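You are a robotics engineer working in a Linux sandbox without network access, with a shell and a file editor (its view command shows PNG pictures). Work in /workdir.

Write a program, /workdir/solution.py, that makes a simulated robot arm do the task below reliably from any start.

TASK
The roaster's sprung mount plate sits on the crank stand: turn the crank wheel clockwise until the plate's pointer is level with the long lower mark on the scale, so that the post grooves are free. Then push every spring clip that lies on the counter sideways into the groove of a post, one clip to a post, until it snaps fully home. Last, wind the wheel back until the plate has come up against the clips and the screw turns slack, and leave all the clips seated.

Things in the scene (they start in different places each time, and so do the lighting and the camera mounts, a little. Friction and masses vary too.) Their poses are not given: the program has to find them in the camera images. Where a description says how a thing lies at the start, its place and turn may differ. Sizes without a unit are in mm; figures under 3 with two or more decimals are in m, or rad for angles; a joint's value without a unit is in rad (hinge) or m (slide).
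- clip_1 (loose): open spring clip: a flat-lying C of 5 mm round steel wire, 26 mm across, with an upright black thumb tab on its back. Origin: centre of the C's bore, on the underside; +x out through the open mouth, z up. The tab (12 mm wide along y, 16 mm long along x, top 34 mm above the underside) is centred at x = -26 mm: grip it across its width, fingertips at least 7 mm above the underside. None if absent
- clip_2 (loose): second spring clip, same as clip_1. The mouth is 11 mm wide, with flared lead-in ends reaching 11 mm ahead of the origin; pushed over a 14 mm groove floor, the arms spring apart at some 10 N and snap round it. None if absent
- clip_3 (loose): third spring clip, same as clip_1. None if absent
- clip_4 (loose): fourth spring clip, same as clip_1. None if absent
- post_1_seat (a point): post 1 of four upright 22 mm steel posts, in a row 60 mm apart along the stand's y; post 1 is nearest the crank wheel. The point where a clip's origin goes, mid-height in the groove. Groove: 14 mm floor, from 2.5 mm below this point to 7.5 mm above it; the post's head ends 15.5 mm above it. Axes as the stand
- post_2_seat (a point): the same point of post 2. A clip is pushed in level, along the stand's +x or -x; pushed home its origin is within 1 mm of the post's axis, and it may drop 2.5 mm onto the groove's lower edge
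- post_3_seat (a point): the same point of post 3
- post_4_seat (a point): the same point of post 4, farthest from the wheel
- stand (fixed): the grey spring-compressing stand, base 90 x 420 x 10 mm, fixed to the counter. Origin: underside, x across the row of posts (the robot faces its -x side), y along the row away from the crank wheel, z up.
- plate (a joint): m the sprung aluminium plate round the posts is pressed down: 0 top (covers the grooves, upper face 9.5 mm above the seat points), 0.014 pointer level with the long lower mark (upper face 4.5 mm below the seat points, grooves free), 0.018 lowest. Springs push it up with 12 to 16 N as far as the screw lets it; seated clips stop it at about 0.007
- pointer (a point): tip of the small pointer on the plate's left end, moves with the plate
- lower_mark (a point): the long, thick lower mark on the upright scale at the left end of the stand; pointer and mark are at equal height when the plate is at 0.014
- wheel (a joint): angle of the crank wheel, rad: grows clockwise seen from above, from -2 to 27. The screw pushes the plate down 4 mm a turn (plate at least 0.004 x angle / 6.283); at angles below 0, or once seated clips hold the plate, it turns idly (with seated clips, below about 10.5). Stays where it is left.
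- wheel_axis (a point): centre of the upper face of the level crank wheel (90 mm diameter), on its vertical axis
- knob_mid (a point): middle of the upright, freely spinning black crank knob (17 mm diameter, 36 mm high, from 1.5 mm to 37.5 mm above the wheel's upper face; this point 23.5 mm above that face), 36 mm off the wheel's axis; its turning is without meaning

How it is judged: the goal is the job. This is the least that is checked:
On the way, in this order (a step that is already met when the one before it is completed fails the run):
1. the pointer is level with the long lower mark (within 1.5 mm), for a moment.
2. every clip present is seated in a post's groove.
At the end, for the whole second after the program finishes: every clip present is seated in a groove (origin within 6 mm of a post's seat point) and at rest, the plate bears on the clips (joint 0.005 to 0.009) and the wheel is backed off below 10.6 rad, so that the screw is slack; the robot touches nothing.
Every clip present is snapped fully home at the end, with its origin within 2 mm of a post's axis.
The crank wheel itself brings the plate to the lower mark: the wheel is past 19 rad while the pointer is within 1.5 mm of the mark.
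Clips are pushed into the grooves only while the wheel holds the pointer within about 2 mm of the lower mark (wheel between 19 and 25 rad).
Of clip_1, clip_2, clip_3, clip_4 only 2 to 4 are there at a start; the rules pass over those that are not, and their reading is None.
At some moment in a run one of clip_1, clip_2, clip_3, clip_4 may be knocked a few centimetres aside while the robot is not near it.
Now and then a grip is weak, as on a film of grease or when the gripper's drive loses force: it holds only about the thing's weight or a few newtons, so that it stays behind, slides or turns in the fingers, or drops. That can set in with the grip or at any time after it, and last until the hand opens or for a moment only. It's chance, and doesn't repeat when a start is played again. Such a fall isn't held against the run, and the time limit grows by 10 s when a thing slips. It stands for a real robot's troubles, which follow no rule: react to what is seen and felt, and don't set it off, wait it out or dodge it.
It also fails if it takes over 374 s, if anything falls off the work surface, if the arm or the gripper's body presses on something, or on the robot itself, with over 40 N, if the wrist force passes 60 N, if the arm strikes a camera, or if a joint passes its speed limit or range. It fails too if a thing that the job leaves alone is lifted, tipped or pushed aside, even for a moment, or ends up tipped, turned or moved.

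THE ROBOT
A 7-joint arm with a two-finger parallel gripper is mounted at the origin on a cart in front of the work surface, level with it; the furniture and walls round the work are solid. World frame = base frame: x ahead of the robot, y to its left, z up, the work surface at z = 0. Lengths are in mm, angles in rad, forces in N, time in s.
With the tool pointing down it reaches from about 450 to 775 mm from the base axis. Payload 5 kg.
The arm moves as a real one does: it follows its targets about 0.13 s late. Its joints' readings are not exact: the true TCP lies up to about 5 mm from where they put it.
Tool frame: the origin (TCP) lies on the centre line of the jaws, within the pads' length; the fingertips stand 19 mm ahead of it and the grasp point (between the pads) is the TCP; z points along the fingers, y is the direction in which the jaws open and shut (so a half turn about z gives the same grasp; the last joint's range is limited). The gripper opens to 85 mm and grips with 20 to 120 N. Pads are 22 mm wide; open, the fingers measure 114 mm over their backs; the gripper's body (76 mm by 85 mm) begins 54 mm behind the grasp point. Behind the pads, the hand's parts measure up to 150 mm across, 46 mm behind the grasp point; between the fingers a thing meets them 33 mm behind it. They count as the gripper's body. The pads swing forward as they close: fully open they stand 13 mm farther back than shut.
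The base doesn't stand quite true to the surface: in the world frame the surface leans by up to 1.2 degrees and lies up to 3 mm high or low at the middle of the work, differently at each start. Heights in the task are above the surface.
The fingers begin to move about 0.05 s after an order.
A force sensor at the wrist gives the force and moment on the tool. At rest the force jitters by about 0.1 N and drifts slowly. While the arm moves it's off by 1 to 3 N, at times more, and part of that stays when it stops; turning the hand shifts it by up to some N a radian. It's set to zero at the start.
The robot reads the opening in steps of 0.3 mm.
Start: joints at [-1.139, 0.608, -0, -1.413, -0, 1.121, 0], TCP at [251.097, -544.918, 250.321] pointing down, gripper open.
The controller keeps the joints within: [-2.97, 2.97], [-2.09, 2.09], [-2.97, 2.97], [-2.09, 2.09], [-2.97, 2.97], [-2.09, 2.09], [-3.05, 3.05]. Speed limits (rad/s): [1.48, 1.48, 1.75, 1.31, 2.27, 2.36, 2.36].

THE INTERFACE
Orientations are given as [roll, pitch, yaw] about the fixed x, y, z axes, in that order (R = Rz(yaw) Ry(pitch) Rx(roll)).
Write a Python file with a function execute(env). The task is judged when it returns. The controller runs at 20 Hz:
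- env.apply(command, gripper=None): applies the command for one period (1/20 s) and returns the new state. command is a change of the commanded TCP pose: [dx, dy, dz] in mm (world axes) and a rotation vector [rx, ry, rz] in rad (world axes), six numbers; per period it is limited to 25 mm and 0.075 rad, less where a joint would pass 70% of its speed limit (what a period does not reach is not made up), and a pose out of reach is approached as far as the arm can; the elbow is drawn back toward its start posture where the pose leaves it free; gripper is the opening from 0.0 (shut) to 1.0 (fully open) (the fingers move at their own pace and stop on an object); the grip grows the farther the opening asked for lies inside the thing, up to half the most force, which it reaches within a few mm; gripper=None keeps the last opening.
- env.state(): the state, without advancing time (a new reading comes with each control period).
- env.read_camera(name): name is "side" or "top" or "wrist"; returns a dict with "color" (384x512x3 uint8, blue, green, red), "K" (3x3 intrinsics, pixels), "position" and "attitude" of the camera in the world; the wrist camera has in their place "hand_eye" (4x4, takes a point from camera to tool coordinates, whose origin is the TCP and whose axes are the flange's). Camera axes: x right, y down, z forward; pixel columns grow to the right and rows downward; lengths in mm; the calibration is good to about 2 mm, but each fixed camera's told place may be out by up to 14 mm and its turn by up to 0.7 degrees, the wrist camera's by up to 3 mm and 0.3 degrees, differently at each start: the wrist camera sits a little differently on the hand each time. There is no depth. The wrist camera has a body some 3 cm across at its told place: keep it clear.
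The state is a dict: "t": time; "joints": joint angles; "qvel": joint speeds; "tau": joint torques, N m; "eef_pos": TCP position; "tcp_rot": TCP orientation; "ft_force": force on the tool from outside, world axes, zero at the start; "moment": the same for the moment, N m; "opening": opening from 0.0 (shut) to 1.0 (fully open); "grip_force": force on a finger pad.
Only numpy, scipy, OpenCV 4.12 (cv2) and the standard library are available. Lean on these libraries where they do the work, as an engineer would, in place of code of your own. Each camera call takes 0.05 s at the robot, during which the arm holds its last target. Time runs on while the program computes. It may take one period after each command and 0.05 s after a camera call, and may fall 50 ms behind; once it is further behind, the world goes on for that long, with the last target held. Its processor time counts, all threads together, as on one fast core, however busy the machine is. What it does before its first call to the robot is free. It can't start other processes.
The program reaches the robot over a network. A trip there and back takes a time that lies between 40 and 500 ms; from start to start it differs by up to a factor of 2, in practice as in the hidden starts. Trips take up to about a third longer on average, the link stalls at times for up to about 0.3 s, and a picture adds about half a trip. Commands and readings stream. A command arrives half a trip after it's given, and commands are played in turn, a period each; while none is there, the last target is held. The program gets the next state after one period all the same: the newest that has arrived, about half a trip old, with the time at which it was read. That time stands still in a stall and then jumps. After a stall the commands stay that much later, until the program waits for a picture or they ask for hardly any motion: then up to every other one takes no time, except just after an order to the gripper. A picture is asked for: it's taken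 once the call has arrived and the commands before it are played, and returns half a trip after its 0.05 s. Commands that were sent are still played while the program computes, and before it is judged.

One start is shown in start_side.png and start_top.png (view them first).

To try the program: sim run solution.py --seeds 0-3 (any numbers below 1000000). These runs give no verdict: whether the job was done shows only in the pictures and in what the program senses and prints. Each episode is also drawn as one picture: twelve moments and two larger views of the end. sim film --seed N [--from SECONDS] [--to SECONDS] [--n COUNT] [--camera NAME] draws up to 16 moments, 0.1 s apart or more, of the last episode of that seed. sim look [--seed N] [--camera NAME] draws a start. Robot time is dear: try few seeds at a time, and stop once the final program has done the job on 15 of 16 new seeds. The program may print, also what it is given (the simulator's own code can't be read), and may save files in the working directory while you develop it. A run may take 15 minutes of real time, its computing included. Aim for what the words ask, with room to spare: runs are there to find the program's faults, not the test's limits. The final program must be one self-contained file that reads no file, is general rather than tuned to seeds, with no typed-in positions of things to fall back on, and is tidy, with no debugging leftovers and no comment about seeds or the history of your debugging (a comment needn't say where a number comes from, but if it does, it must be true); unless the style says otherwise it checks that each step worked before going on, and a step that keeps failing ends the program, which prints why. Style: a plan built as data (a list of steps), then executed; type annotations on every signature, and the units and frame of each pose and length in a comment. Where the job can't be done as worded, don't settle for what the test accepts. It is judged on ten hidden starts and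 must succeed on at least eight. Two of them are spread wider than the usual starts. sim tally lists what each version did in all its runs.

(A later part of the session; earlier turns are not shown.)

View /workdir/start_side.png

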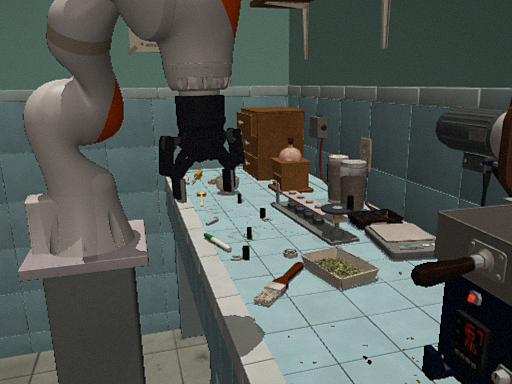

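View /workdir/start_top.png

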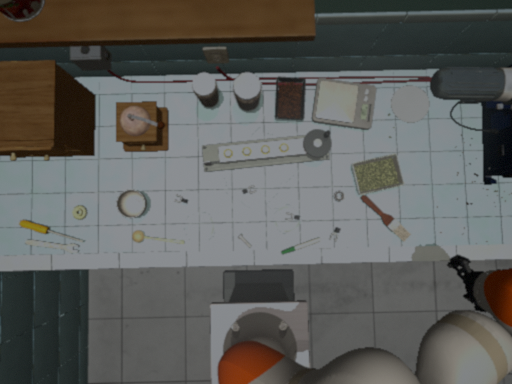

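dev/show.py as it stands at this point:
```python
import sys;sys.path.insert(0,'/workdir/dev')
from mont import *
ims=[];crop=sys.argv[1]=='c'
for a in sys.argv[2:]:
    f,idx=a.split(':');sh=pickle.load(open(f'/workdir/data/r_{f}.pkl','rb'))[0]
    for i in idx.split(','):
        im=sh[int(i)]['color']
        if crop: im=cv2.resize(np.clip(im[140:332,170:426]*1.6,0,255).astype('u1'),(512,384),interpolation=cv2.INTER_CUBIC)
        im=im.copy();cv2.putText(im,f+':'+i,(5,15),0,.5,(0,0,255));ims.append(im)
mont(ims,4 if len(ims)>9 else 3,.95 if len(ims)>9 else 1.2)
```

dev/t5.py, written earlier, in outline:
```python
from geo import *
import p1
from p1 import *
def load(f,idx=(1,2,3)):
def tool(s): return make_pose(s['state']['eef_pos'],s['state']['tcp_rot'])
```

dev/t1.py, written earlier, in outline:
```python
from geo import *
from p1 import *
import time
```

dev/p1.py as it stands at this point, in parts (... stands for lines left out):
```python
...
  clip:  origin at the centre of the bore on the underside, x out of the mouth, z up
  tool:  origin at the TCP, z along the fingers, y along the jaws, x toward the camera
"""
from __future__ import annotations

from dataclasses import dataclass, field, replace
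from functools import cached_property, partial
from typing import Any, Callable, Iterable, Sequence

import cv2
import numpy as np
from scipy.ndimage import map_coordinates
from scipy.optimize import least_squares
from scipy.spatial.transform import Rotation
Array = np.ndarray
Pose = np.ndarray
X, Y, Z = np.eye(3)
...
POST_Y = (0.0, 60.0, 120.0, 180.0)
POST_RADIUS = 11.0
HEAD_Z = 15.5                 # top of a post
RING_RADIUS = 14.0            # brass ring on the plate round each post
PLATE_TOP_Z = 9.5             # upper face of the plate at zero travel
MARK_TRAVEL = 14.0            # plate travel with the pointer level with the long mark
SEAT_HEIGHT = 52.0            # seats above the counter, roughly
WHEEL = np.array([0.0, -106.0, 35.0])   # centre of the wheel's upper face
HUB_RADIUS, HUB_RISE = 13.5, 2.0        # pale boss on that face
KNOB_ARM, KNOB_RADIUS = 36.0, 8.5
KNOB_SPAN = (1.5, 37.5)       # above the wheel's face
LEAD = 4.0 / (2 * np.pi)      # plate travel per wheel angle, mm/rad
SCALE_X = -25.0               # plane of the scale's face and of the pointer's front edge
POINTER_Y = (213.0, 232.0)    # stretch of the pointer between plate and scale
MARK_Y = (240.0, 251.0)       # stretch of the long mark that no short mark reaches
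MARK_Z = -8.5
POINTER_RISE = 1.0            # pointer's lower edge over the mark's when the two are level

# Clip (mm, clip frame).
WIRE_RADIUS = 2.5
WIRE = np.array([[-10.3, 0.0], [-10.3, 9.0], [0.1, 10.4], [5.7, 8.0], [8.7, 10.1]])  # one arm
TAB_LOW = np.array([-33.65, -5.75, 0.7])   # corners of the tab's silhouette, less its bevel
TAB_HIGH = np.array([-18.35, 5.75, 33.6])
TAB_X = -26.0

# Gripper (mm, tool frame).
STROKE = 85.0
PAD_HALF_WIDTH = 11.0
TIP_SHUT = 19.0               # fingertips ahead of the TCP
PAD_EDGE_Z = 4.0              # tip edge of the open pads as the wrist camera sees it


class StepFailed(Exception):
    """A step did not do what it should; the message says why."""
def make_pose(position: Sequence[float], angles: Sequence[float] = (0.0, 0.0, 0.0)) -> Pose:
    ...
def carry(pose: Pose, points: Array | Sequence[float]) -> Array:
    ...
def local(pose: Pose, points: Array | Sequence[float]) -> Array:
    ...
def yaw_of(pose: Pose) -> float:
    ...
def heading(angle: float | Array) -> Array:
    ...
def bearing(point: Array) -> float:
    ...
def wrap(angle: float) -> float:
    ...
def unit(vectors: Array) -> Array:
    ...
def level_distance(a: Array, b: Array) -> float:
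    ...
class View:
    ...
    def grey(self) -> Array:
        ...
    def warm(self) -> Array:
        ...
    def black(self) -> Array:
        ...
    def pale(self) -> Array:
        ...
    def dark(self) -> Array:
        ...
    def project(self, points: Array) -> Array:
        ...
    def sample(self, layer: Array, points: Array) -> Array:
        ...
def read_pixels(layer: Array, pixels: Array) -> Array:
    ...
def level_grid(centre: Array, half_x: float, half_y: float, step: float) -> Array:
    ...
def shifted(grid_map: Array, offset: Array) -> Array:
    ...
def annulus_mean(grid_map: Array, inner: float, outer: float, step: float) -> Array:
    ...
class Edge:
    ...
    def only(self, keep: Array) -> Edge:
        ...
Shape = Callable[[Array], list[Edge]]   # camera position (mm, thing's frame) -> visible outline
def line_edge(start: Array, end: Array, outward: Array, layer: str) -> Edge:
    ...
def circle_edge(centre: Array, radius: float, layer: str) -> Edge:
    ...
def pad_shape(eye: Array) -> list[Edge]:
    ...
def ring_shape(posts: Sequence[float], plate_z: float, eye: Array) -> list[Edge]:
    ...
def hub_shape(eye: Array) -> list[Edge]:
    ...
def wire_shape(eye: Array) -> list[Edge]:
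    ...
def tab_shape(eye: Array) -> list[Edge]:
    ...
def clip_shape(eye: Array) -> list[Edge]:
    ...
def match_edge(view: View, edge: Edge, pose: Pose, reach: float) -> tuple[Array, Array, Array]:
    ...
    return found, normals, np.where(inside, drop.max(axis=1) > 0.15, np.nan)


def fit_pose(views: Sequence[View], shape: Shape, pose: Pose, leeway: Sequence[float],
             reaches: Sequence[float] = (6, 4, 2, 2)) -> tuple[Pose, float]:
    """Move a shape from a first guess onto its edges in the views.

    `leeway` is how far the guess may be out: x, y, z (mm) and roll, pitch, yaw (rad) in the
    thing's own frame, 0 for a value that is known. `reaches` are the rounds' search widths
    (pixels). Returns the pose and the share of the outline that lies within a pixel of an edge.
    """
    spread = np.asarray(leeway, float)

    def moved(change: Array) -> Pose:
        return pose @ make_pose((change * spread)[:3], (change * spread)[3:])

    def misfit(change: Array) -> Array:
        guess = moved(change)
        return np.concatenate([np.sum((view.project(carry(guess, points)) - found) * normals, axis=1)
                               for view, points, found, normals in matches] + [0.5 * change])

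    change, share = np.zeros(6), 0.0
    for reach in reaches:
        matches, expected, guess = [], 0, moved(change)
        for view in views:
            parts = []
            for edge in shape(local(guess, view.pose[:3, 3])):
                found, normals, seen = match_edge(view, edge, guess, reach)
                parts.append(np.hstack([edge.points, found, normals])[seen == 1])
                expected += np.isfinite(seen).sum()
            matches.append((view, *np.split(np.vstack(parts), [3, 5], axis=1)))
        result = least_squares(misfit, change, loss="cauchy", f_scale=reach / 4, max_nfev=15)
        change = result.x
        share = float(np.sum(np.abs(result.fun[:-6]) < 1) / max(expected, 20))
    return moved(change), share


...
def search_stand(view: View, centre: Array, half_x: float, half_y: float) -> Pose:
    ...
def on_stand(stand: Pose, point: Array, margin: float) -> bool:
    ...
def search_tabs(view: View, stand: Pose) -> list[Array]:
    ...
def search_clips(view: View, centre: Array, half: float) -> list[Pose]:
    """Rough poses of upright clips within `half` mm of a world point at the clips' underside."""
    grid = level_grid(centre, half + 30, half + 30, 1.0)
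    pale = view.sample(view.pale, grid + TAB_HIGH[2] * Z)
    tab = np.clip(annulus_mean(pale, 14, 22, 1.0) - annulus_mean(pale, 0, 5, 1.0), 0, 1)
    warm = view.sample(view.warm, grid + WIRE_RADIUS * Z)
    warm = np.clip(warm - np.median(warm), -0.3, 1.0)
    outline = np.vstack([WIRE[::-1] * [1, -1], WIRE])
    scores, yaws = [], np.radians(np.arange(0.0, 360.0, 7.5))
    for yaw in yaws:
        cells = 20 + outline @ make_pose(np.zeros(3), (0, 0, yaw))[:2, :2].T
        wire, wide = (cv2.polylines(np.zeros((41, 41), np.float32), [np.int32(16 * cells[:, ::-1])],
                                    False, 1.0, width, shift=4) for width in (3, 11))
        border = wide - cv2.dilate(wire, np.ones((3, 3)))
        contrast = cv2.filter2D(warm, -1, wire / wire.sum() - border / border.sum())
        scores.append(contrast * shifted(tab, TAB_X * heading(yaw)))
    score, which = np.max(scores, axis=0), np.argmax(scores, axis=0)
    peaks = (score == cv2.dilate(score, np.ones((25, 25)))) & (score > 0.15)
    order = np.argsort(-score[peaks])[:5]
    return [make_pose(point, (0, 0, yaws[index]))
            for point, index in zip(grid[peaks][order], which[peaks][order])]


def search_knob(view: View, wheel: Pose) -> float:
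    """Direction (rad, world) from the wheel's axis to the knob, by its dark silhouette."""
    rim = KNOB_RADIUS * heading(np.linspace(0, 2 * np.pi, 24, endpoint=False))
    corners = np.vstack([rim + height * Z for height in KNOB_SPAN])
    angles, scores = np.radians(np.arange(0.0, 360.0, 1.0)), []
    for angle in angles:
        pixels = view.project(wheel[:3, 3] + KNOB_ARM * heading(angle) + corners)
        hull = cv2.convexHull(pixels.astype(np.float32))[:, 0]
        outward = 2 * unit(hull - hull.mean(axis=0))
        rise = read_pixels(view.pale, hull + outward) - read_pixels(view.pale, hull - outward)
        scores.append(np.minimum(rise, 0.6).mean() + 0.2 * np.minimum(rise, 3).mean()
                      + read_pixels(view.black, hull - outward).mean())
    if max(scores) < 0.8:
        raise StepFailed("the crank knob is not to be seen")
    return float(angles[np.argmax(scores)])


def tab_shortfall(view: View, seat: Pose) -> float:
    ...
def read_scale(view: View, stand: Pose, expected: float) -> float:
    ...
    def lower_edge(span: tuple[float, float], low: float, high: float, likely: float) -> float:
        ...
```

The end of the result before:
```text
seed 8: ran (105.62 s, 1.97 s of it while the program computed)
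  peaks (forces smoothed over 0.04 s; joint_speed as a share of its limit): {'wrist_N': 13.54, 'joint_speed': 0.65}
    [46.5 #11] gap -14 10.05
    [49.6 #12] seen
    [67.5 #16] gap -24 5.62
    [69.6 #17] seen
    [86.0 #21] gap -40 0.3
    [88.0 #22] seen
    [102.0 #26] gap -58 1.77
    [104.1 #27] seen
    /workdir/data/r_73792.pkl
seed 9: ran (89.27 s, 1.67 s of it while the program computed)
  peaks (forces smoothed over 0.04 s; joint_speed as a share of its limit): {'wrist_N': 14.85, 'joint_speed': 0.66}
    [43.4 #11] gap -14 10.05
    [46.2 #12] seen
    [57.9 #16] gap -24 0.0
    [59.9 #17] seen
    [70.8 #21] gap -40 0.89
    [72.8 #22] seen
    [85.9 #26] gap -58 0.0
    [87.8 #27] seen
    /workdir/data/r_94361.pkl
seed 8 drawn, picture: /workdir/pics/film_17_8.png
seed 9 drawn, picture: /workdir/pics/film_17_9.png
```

```bash
cd /workdir; python3 dev/show.py f 73792:11,12,17,22,27 94361:12,17,22,27
```

View /workdir/m.png

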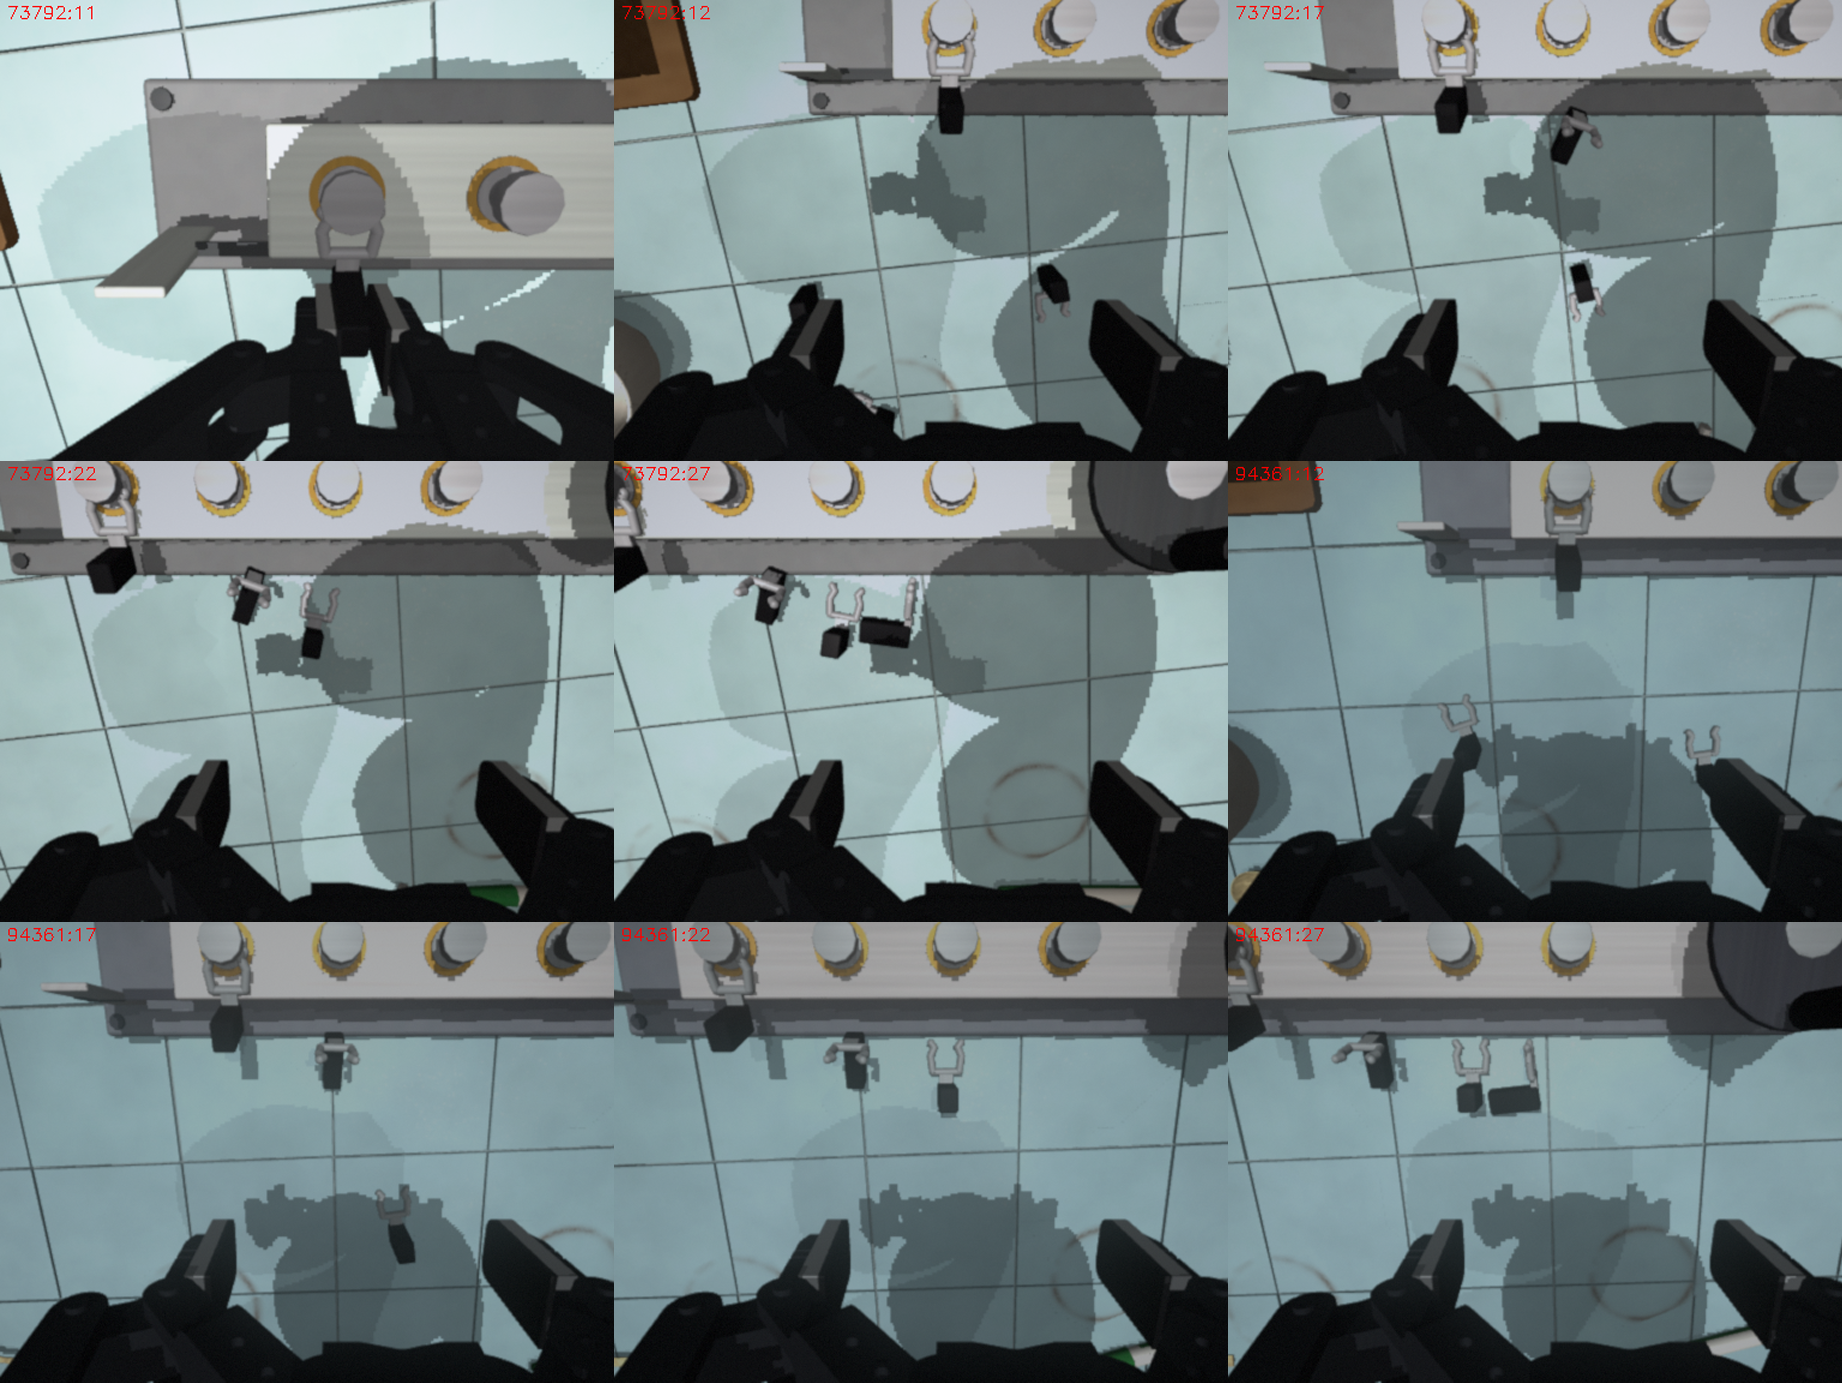

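```bash
cd /workdir; python3 - <<'E'
s=open('dev/p1.py').read()
s=s.replace('''TAB_X = -26.0
''','''TAB_X = -26.0
TAB_MIDDLE = np.array([TAB_X, 0.0, 17.0])
# Directions that point up when a tipped clip rests on its back, its nose or either side.
TIPPED_UPS = np.array([[1.0, 0.0, 0.0], [-0.73, 0.0, -0.68], [0.2, 0.98, 0.0], [0.2, -0.98, 0.0]])
''')
s=s.replace('''def search_knob(''','''def lowest_point(clip: Pose) -> float:
    """World height (mm) of a clip's lowest point."""
    corners = np.array(np.meshgrid(*zip(TAB_LOW, TAB_HIGH))).reshape(3, -1).T
    joints = np.column_stack([np.vstack([WIRE, WIRE * [1, -1]]), np.full(2 * len(WIRE), WIRE_RADIUS)])
    return float(min(carry(clip, corners)[:, 2].min(), carry(clip, joints)[:, 2].min() - WIRE_RADIUS))


def search_tipped_clips(view: View, centre: Array, half: float) -> list[Pose]:
    """Poses of tipped clips within `half` mm of a world point on the counter.

    Every dark patch the size of a lying tab is tried in each way that a clip can rest.
    """
    grid = level_grid(centre + 10 * Z, half, half, 1.0)
    grey = view.sample(view.grey, grid)
    around = cv2.morphologyEx(grey, cv2.MORPH_CLOSE, np.ones((27, 27)))
    patches = []
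    for ratio in (0.3, 0.45, 0.6):
        mask = cv2.morphologyEx((grey < ratio * around).astype(np.uint8), cv2.MORPH_OPEN, np.ones((7, 7)))
        for contour in cv2.findContours(mask, cv2.RETR_EXTERNAL, cv2.CHAIN_APPROX_NONE)[0]:
            (column, row), sides, angle = cv2.minAreaRect(contour)
            middle = grid[round(row), round(column)]
            if 20 < max(sides) < 48 and min(sides) < 28 and all(
                    level_distance(middle, other) > 4 for other, _ in patches):
                patches.append((middle, np.radians(90 * (sides[0] > sides[1]) - angle)))
    clips = []
    for middle, direction in sorted(patches, key=lambda patch: level_distance(patch[0], centre))[:4]:
        fits = []
        for up in TIPPED_UPS:
            for sign in (1, -1):
                clip = np.eye(4)
                clip[:3, :3] = Rotation.align_vectors([Z, sign * heading(direction)], [up, Z],
                                                      weights=[np.inf, 1])[0].as_matrix()
                clip[:2, 3] = (middle - carry(clip, TAB_MIDDLE))[:2]
                clip[2, 3] = centre[2] - lowest_point(clip)
                fits.append(fit_pose([view], clip_shape, clip, (1, 1, 1, 0.03, 0.03, 0.03), (7, 4, 2)))
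        clip, share = max(fits, key=lambda fit: fit[1])
        D('  tipped', middle, np.array([fit[1] for fit in fits]), clip[2, :3], lowest_point(clip) - centre[2])
        if share > 0.55:
            clips.append(clip)
    return clips


def search_knob(''')
open('dev/p1.py','w').write(s)
E
cat > dev/t10.py <<'E'
from t5 import *
from t1 import draw
import time
p1.D=print
ims=[]
for f,idx in (('r_73792',(12,17,22,27)),('r_94361',(12,17,22,27)),('r_45102',(31,))):
    sh,V,_=load(f)
    s=search_stand(V[1],np.array([600,0]),250,400)
    s,q=fit_pose([V[2],V[3]],partial(ring_shape,POST_Y,9.5),s,(5,5,8,.02,0,.03),(8,5,3,2))
    for i in idx:
        v=V[i];c=local(s,sh[i]['state']['eef_pos'])+[45,0,0];c[2]=-52;t=time.time();print(f,i)
        im=cv2.resize(np.clip(v.image*1.4,0,255).astype('u1'),None,fx=2,fy=2)
        for p in search_tipped_clips(v,carry(s,c),110): draw(im,v,clip_shape,p)
        print(time.time()-t)
        if i==12:
          for x in (-20,-12,-4):
            p,q=fit_pose([v],tab_shape,s@make_pose((x,180,-2),(0,-.2,0)),(3,2,1,0,.1,.05),(8,5,3,2));print('hang',x,local(s,p[:3,3]),local(s,carry(p,TAB_MIDDLE)),p[2,:3],q)
          draw(im,v,tab_shape,p)
        ims.append(im[:384,200:800] if i!=31 else im[350:734,200:800])
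mont(ims,3,1)
E
python3 dev/t10.py
```

View /workdir/m.png

```text
r_73792 12
  tipped [630.39 131.5    9.  ] [0.48 0.5  0.39 0.51 0.47 0.52 0.46 0.45] [ 0.    1.   -0.06] 0.7399187373614193
  tipped [580.39 176.5    9.  ] [0.42 0.19 0.19 0.25 0.46 0.23 0.45 0.25] [ 0.22  0.98 -0.  ] -24.022710458139905
  tipped [504.39  68.5    9.  ] [0.49 0.48 0.51 0.43 0.35 0.35 0.36 0.32] [-0.64  0.26 -0.72] -48.822640077656274
  tipped [510.39 243.5    9.  ] [0.34 0.43 0.38 0.38 0.31 0.32 0.27 0.27] [ 1.    0.06 -0.06] -99.85061585504388
0.774533748626709
hang -20 [-12.97 179.63  -1.53] [-42.94 179.42   6.62] [ 0.31 -0.01  0.95] 1.0
hang -12 [-12.93 179.5   -2.3 ] [-42.93 179.35   5.76] [ 0.31 -0.01  0.95] 1.0
hang -4 [ -2.94 179.6  -25.66] [-30.72 179.46 -11.76] [ 0.11 -0.01  0.99] 0.8469387755102041
r_73792 17
  tipped [574.6  116.88   9.4 ] [0.3  0.27 0.15 0.14 0.18 0.24 0.37 0.24] [ 0.53 -0.84  0.1 ] 56.93028509828811
  tipped [632.6  144.88   9.4 ] [0.31 0.38 0.45 0.47 0.24 0.44 0.29 0.37] [-0.49 -0.   -0.87] 18.775194758394225
  tipped [501.6   70.88   9.4 ] [0.52 0.38 0.65 0.48 0.48 0.44 0.47 0.49] [-0.81  0.01 -0.59] -1.3304039174686686
  tipped [493.6  176.88   9.4 ] [0.4  0.57 0.35 0.3  0.27 0.54 0.35 0.29] [ 1.   -0.03  0.09] -56.22869117900797
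0.7617623805999756
r_73792 22
  tipped [601.81  75.23   9.8 ] [0.58 0.45 0.42 0.5  0.49 0.51 0.48 0.48] [ 0.92  0.34 -0.21] -120.5536888719337
  tipped [638.81 125.23   9.8 ] [0.56 0.43 0.3  0.3  0.38 0.54 0.46 0.34] [ 0.92  0.4  -0.04] -139.21036076654653
  tipped [486.81 117.23   9.8 ] [0.36 0.47 0.34 0.29 0.24 0.57 0.41 0.24] [0.7  0.7  0.16] -36.529837533444535
0.6087093353271484
r_73792 27
  tipped [576.02   1.65  10.2 ] [0.56 0.56 0.27 0.34 0.46 0.47 0.93 0.46] [ 0.1 -1.  -0. ] 0.6192542343528284
  tipped [574.02  34.65  10.2 ] [0.18 0.3  0.17 0.41 0.37 0.21 0.2  0.29] [-0.37 -0.06 -0.93] 31.539024602672484
  tipped [480.02  57.65  10.2 ] [0.4  0.5  0.3  0.21 0.28 0.44 0.36 0.25] [ 0.97 -0.21  0.13] 0.004091865547771079
0.6216275691986084
r_94361 12
  tipped [615.91 137.94   7.57] [0.45 0.46 0.37 0.5  0.38 0.6  0.4  0.5 ] [ 0.11  0.99 -0.08] 30.163016752888318
  tipped [489.91 215.94   7.57] [0.24 0.37 0.32 0.69 0.24 0.29 0.31 0.2 ] [-0.34 -0.25 -0.91] -29.92623924955457
0.43263983726501465
hang -20 [-12.06 180.11   1.18] [-42.01 180.15   9.42] [ 0.31 -0.01  0.95] 1.0
hang -12 [-12.08 180.21   1.7 ] [-42.02 180.19   9.99] [ 0.3  -0.01  0.95] 1.0
hang -4 [ -2.6  178.55  -1.43] [-33.62 179.91  -2.4 ] [ 0.57 -0.    0.82] 0.47959183673469385
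r_94361 17
  tipped [587.66  83.98   8.2 ] [0.45 0.49 0.42 0.41 0.44 0.51 0.33 0.49] [0.12 0.99 0.07] -60.30064179572015
  tipped [616.66 151.98   8.2 ] [0.2  0.29 0.43 0.28 0.31 0.57 0.29 0.47] [ 0.24  0.97 -0.08] 29.808307682870847
0.45414018630981445
r_94361 22
  tipped [587.42  84.01   8.83] [0.4  0.51 0.34 0.29 0.28 0.4  0.41 0.45] [0.99 0.13 0.07] -41.47702612256622
0.2344226837158203
r_94361 27
  tipped [565.17  -4.94   9.46] [0.47 0.47 0.36 0.33 0.64 0.47 0.48 0.79] [ 0.13 -0.99 -0.02] 5.303865166737458
0.18958044052124023
r_45102 31
  tipped [384.31  13.84  10.63] [0.41 0.72 0.26 0.41 0.45 0.43 0.36 0.43] [ 1.    0.01 -0.04] -4.1094073822352435
  tipped [578.31  86.84  10.63] [0.89 1.   0.18 0.85 0.35 0.62 0.15 0.63] [ 1.   -0.   -0.02] -0.5151714890046648
0.3773984909057617
```

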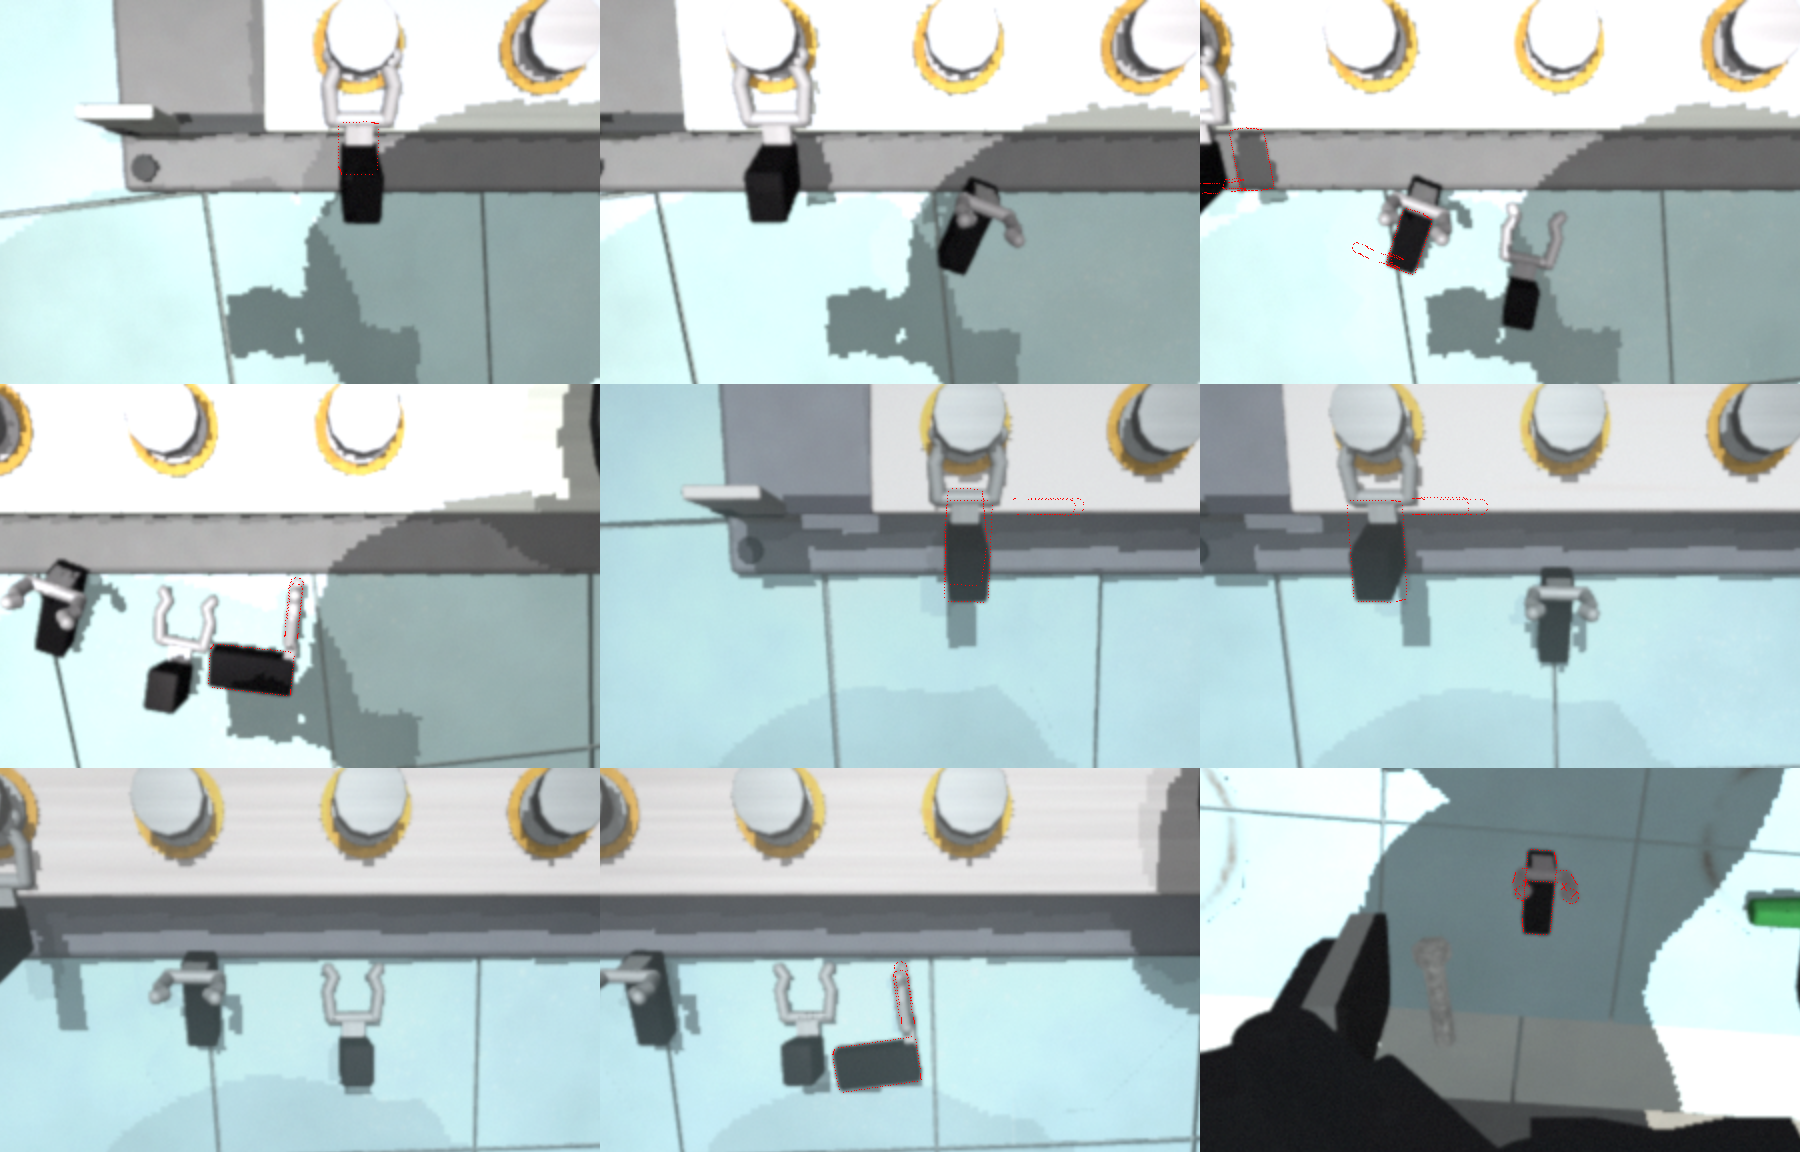

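```bash
cd /workdir; python3 - <<'E'
s=open('dev/p1.py').read()
s=s.replace('''rests on its back, its nose or either side.
TIPPED_UPS = np.array([[1.0, 0.0, 0.0], [-0.73, 0.0, -0.68], [0.2, 0.98, 0.0], [0.2, -0.98, 0.0]])''','''rests on its back (flat, or propped on the stand's
# base), on its nose or on either side.
TIPPED_UPS = np.array([[1.0, 0.0, 0.0], [0.95, 0.0, -0.3], [-0.73, 0.0, -0.68],
                       [0.15, 0.99, 0.0], [0.15, -0.99, 0.0]])''')
s=s.replace('''TAB_X = -26.0
''','''TAB_CORNERS = np.array(np.meshgrid(*zip(TAB_LOW, TAB_HIGH))).reshape(3, -1).T
TAB_X = -26.0
''')
s=s.replace('''  # one arm
''','''  # one arm
WIRE_PATH = np.insert(np.vstack([WIRE[::-1] * [1, -1], WIRE[1:]]), 2, WIRE_RADIUS, axis=1)  # tip to tip
''')
s=s.replace('''    outline = np.vstack([WIRE[::-1] * [1, -1], WIRE])
''','').replace("cells = 20 + outline @ make_pose(np.zeros(3), (0, 0, yaw))[:2, :2].T","cells = 20 + carry(make_pose(np.zeros(3), (0, 0, yaw)), WIRE_PATH)[:, :2]")
s=s.replace('''f_scale=reach / 4, max_nfev=15)''','''f_scale=reach / 4, bounds=(-3, 3), max_nfev=20)''')
s=s.replace("`leeway` is how far the guess may be out: x, y, z (mm) and roll, pitch, yaw (rad) in the\n    thing's own frame, 0 for a value that is known.","`leeway` is the guess's likely error: x, y, z (mm) and roll, pitch, yaw (rad) in the thing's\n    own frame, 0 for a value that is known; the fit stays within three times that.\n   ")
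a=s.index('def lowest_point');b=s.index('def search_knob')
s=s[:a]+'''def lowest_point(clip: Pose) -> float:
    """World height (mm) of a clip's lowest point."""
    return float(min(carry(clip, TAB_CORNERS)[:, 2].min(), carry(clip, WIRE_PATH)[:, 2].min() - WIRE_RADIUS))


def likeness(view: View, black: Array, steel: Array, clip: Pose) -> float:
    """How well (up to 1) a clip at a pose explains a picture's masks of black and of steel."""
    tab_pixels, wire_pixels = (view.project(carry(clip, points)) for points in (TAB_CORNERS, WIRE_PATH))
    pixels = np.vstack([tab_pixels, wire_pixels])
    low, high = pixels.min(axis=0).astype(int) - 10, pixels.max(axis=0).astype(int) + 11
    if np.any(low < -8) or np.any(high > np.array(black.shape[::-1]) + 8):
        return 0.0
    low = np.maximum(low, 0)
    black, steel = (mask[low[1]:high[1], low[0]:high[0]] for mask in (black, steel))
    width = round(2 * WIRE_RADIUS * view.K[0, 0] / local(view.pose, clip[:3, 3])[2]) - 1
    tab = cv2.fillConvexPoly(np.zeros(black.shape, np.uint8),
                             cv2.convexHull(np.int32(16 * (tab_pixels - low))), 1, shift=4)
    wire = cv2.polylines(np.zeros_like(tab), [np.int32(16 * (wire_pixels - low))], False, 1, width, shift=4)
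    near = cv2.dilate(tab | wire, np.ones((13, 13))) > 0
    if clip[2, 3] > carry(clip, TAB_MIDDLE)[2] + 10:
        tab[wire > 0] = 0
    tab, wire = tab > 0, (wire > 0) & (tab == 0)
    tab_match = (tab & black).sum() / (tab | black & near).sum()
    wire_match = (wire & steel).sum() / max(wire.sum(), 1) - 0.5 * steel[near & ~wire & ~tab].mean()
    return float(np.sqrt(tab_match * max(wire_match, 0)))


def search_tipped_clips(view: View, centre: Array, half: float) -> list[Pose]:
    """Poses of tipped clips within `half` mm of a world point on the counter.

    Every dark patch that could be a lying tab is tried in each way that a clip can rest.
    """
    grid = level_grid(centre + 12 * Z, half, half, 1.0)
    grey = view.sample(view.grey, grid)
    around = cv2.morphologyEx(grey, cv2.MORPH_CLOSE, np.ones((27, 27)))
    patches = []
    for ratio in (0.3, 0.45, 0.6):
        mask = cv2.morphologyEx((grey < ratio * around).astype(np.uint8), cv2.MORPH_OPEN, np.ones((7, 7)))
        for contour in cv2.findContours(mask, cv2.RETR_EXTERNAL, cv2.CHAIN_APPROX_NONE)[0]:
            (column, row), sides, angle = cv2.minAreaRect(contour)
            cell = round(row), round(column)
            if 14 < max(sides) < 48 and min(sides) < 28 and all(
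                    level_distance(grid[cell], other[0]) > 4 for other in patches):
                level = grey[cell] + min(0.3 * (around[cell] - grey[cell]), 22)
                patches.append((grid[cell], np.radians(90 * (sides[0] > sides[1]) - angle), level))

    counter = np.percentile(view.sample(view.warm, grid), 30)
    clips = []
    for middle, direction, level in sorted(patches, key=lambda patch: level_distance(patch[0], centre))[:5]:
        score = partial(likeness, view, view.grey < level, (view.grey > level) & (view.warm > counter + 0.4))
        guesses = []
        for up, turn in product(TIPPED_UPS, (-0.25, 0, 0.25, np.pi - 0.25, np.pi, np.pi + 0.25)):
            along, lying = heading(direction + turn), np.eye(4)
            lying[:3, :3] = Rotation.align_vectors([Z, along], [up, Z], weights=[np.inf, 1])[0].as_matrix()
            offset = (middle - carry(lying, TAB_MIDDLE)) * [1, 1, 0] + (centre[2] - lowest_point(lying)) * Z
            guesses += [make_pose(offset + shift * along) @ lying for shift in (3, 0, -3, -6, -9)]
        fits = [fit_pose([view], clip_shape, guess, (1.5, 1.5, 1.5, 0.07, 0.07, 0.07), (4, 3, 2))[0]
                for guess in sorted(guesses, key=score)[-3:]]
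        clip = max(fits, key=score)
        D('  tipped', middle, np.array([score(fit) for fit in fits]), clip[2, :3], lowest_point(clip) - centre[2])
        if score(clip) > 0.68:
            clips.append(clip)
    return clips


'''+s[b:]
s=s.replace("from typing import Any, Callable, Iterable, Sequence","from itertools import product\nfrom typing import Any, Callable, Sequence")
open('dev/p1.py','w').write(s)
E
python3 dev/t10.py
```

View /workdir/m.png

```text
r_73792 12
  tipped [630.39 132.5   11.  ] [0.73 0.72 0.64] [0.99 0.02 0.17] 4.993298093407326
  tipped [580.39 176.5   11.  ] [0.08 0.08 0.08] [ 0.98 -0.15 -0.1 ] -8.247697232214037
  tipped [505.39  68.5   11.  ] [0.47 0.45 0.54] [-0.63  0.14 -0.77] -9.676145866036421
  tipped [512.39 244.5   11.  ] [0.3  0.3  0.41] [-0.77 -0.15 -0.62] -5.872430176063475
0.4074671268463135
hang -20 [-13.14 179.7   -1.67] [-43.05 179.43   6.71] [ 0.3  -0.01  0.95] 1.0
hang -12 [-12.93 179.5   -2.3 ] [-42.93 179.35   5.76] [ 0.31 -0.01  0.95] 1.0
hang -4 [ -5.08 182.42  -5.28] [-32.87 180.92   8.52] [ 0.12 -0.02  0.99] 0.7755102040816326
r_73792 17
  tipped [599.6   75.88  11.4 ] [0.5  0.51 0.53] [-0.06 -1.    0.02] -4.683395064059433
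  tipped [574.6  116.88  11.4 ] [0. 0. 0.] [-0.06 -0.98 -0.21] -0.4808130598215712
  tipped [632.6  144.88  11.4 ] [0.68 0.64 0.55] [-0.06 -1.   -0.08] 0.009442151233164608
  tipped [502.6   70.88  11.4 ] [0.4  0.53 0.5 ] [ 1.   -0.   -0.03] -5.417828413188992
  tipped [493.6  176.88  11.4 ] [0.2  0.17 0.17] [-0.06 -0.99 -0.15] -0.7873237109014415
0.5758326053619385
r_73792 22
  tipped [572.81  33.23  11.8 ] [0.6  0.59 0.67] [-0.57 -0.01 -0.82] -5.517883322816154
  tipped [601.81  75.23  11.8 ] [0.71 0.6  0.6 ] [ 0.93  0.11 -0.34] 2.246880284575859
  tipped [638.81 126.23  11.8 ] [0.5  0.53 0.48] [-0.03 -1.   -0.07] 0.3406479438414465
  tipped [486.81 117.23  11.8 ] [0.06 0.16 0.15] [ 0.   -0.99  0.14] 4.918783533674251
0.42550039291381836
r_73792 27
  tipped [577.02   0.65  12.2 ] [0.83 0.83 0.84] [ 0.08 -1.   -0.  ] 0.6375282215368383
  tipped [574.02  35.65  12.2 ] [0.52 0.45 0.48] [-0.02 -0.99  0.1 ] -0.7286944590664692
  tipped [480.02  57.65  12.2 ] [0.21 0.16 0.2 ] [ 0.2  -0.96 -0.17] -4.905515524135836
0.30797791481018066
r_94361 12
  tipped [615.91 137.94   9.57] [0.66 0.62 0.65] [ 0.19  0.98 -0.07] -3.0062823851787073
  tipped [651.91 137.94   9.57] [0.43 0.45 0.48] [ 0.97 -0.02 -0.25] -3.5047928908830457
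  tipped [652.91  70.94   9.57] [0.48 0.35 0.41] [1.   0.02 0.  ] -4.595056331254398
  tipped [624.91  42.94   9.57] [0.59 0.59 0.59] [-0.05 -0.99  0.16] -3.455229083157903
  tipped [489.91 215.94   9.57] [0.64 0.64 0.64] [-0.63 -0.05 -0.78] -4.181754712643839
0.5355558395385742
hang -20 [-12.06 180.11   1.18] [-42.01 180.15   9.42] [ 0.31 -0.01  0.95] 1.0
hang -12 [-12.05 180.08   1.05] [-42.01 180.13   9.28] [ 0.31 -0.01  0.95] 1.0
hang -4 [ -1.88 178.69  -1.17] [-32.82 180.11   1.29] [ 0.48 -0.    0.88] 0.4387755102040816
r_94361 17
  tipped [587.66  83.98  10.2 ] [0.82 0.55 0.82] [ 0.94 -0.   -0.33] 3.9619116818922464
  tipped [625.66  29.98  10.2 ] [0.59 0.6  0.61] [-0.03  0.98 -0.21] -4.762984155532589
  tipped [616.66 150.98  10.2 ] [0.7  0.71 0.71] [ 0.99 -0.14 -0.08] 1.3611831114535136
  tipped [650.66  10.98  10.2 ] [0.45 0.47 0.52] [ 0.87  0.11 -0.48] -8.921169718385158
  tipped [622.66 -20.02  10.2 ] [0.54 0.61 0.61] [-0.04 -0.98  0.21] -3.80238581771846
0.5286867618560791
r_94361 22
  tipped [567.42  23.01  10.83] [0.63 0.56 0.69] [-0.57 -0.02 -0.82] -4.652281474303985
  tipped [587.42  84.01  10.83] [0.8  0.66 0.79] [ 0.94 -0.02 -0.33] 3.0770671691388216
  tipped [623.42 -35.99  10.83] [0.59 0.59 0.6 ] [-0.04  0.98 -0.21] -4.828722583654798
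  tipped [651.42  85.01  10.83] [0.54 0.45 0.48] [ 0.93 -0.11 -0.35] -6.786664181500122
  tipped [648.42 -48.99  10.83] [0.49 0.52 0.35] [ 0.96  0.1  -0.28] -3.870995399853463
0.5029709339141846
r_94361 27
  tipped [565.17  -4.94  11.46] [0.71 0.89 0.87] [ 0.12 -0.99 -0.02] 4.305513945820175
  tipped [623.17 -75.94  11.46] [0.57 0.55 0.6 ] [-0.02 -0.98  0.21] -4.112651539926123
  tipped [567.17  26.06  11.46] [0.5  0.57 0.59] [ 0.99 -0.07  0.1 ] -4.555698504208252
  tipped [650.17  24.06  11.46] [0.53 0.51 0.49] [ 0.97 -0.15 -0.21] -3.157980030690865
  tipped [475.17  46.06  11.46] [0.1  0.09 0.09] [ 0.13 -0.99  0.05] 1.3409415801593507
0.4974393844604492
r_45102 31
  tipped [456.31  78.84  12.63] [0. 0. 0.] [ 0.19 -0.98 -0.04] -1.318249116108289
  tipped [386.31  13.84  12.63] [0.54 0.8  0.8 ] [ 1.    0.01 -0.04] -3.955674460512867
  tipped [578.31  86.84  12.63] [0. 0. 0.] [ 0.2  -0.98  0.03] -0.9245519136674094
  tipped [394.31 -83.16  12.63] [0.   0.   0.12] [-0.62  0.25 -0.75] 0.7042504452571468
0.37323665618896484
```

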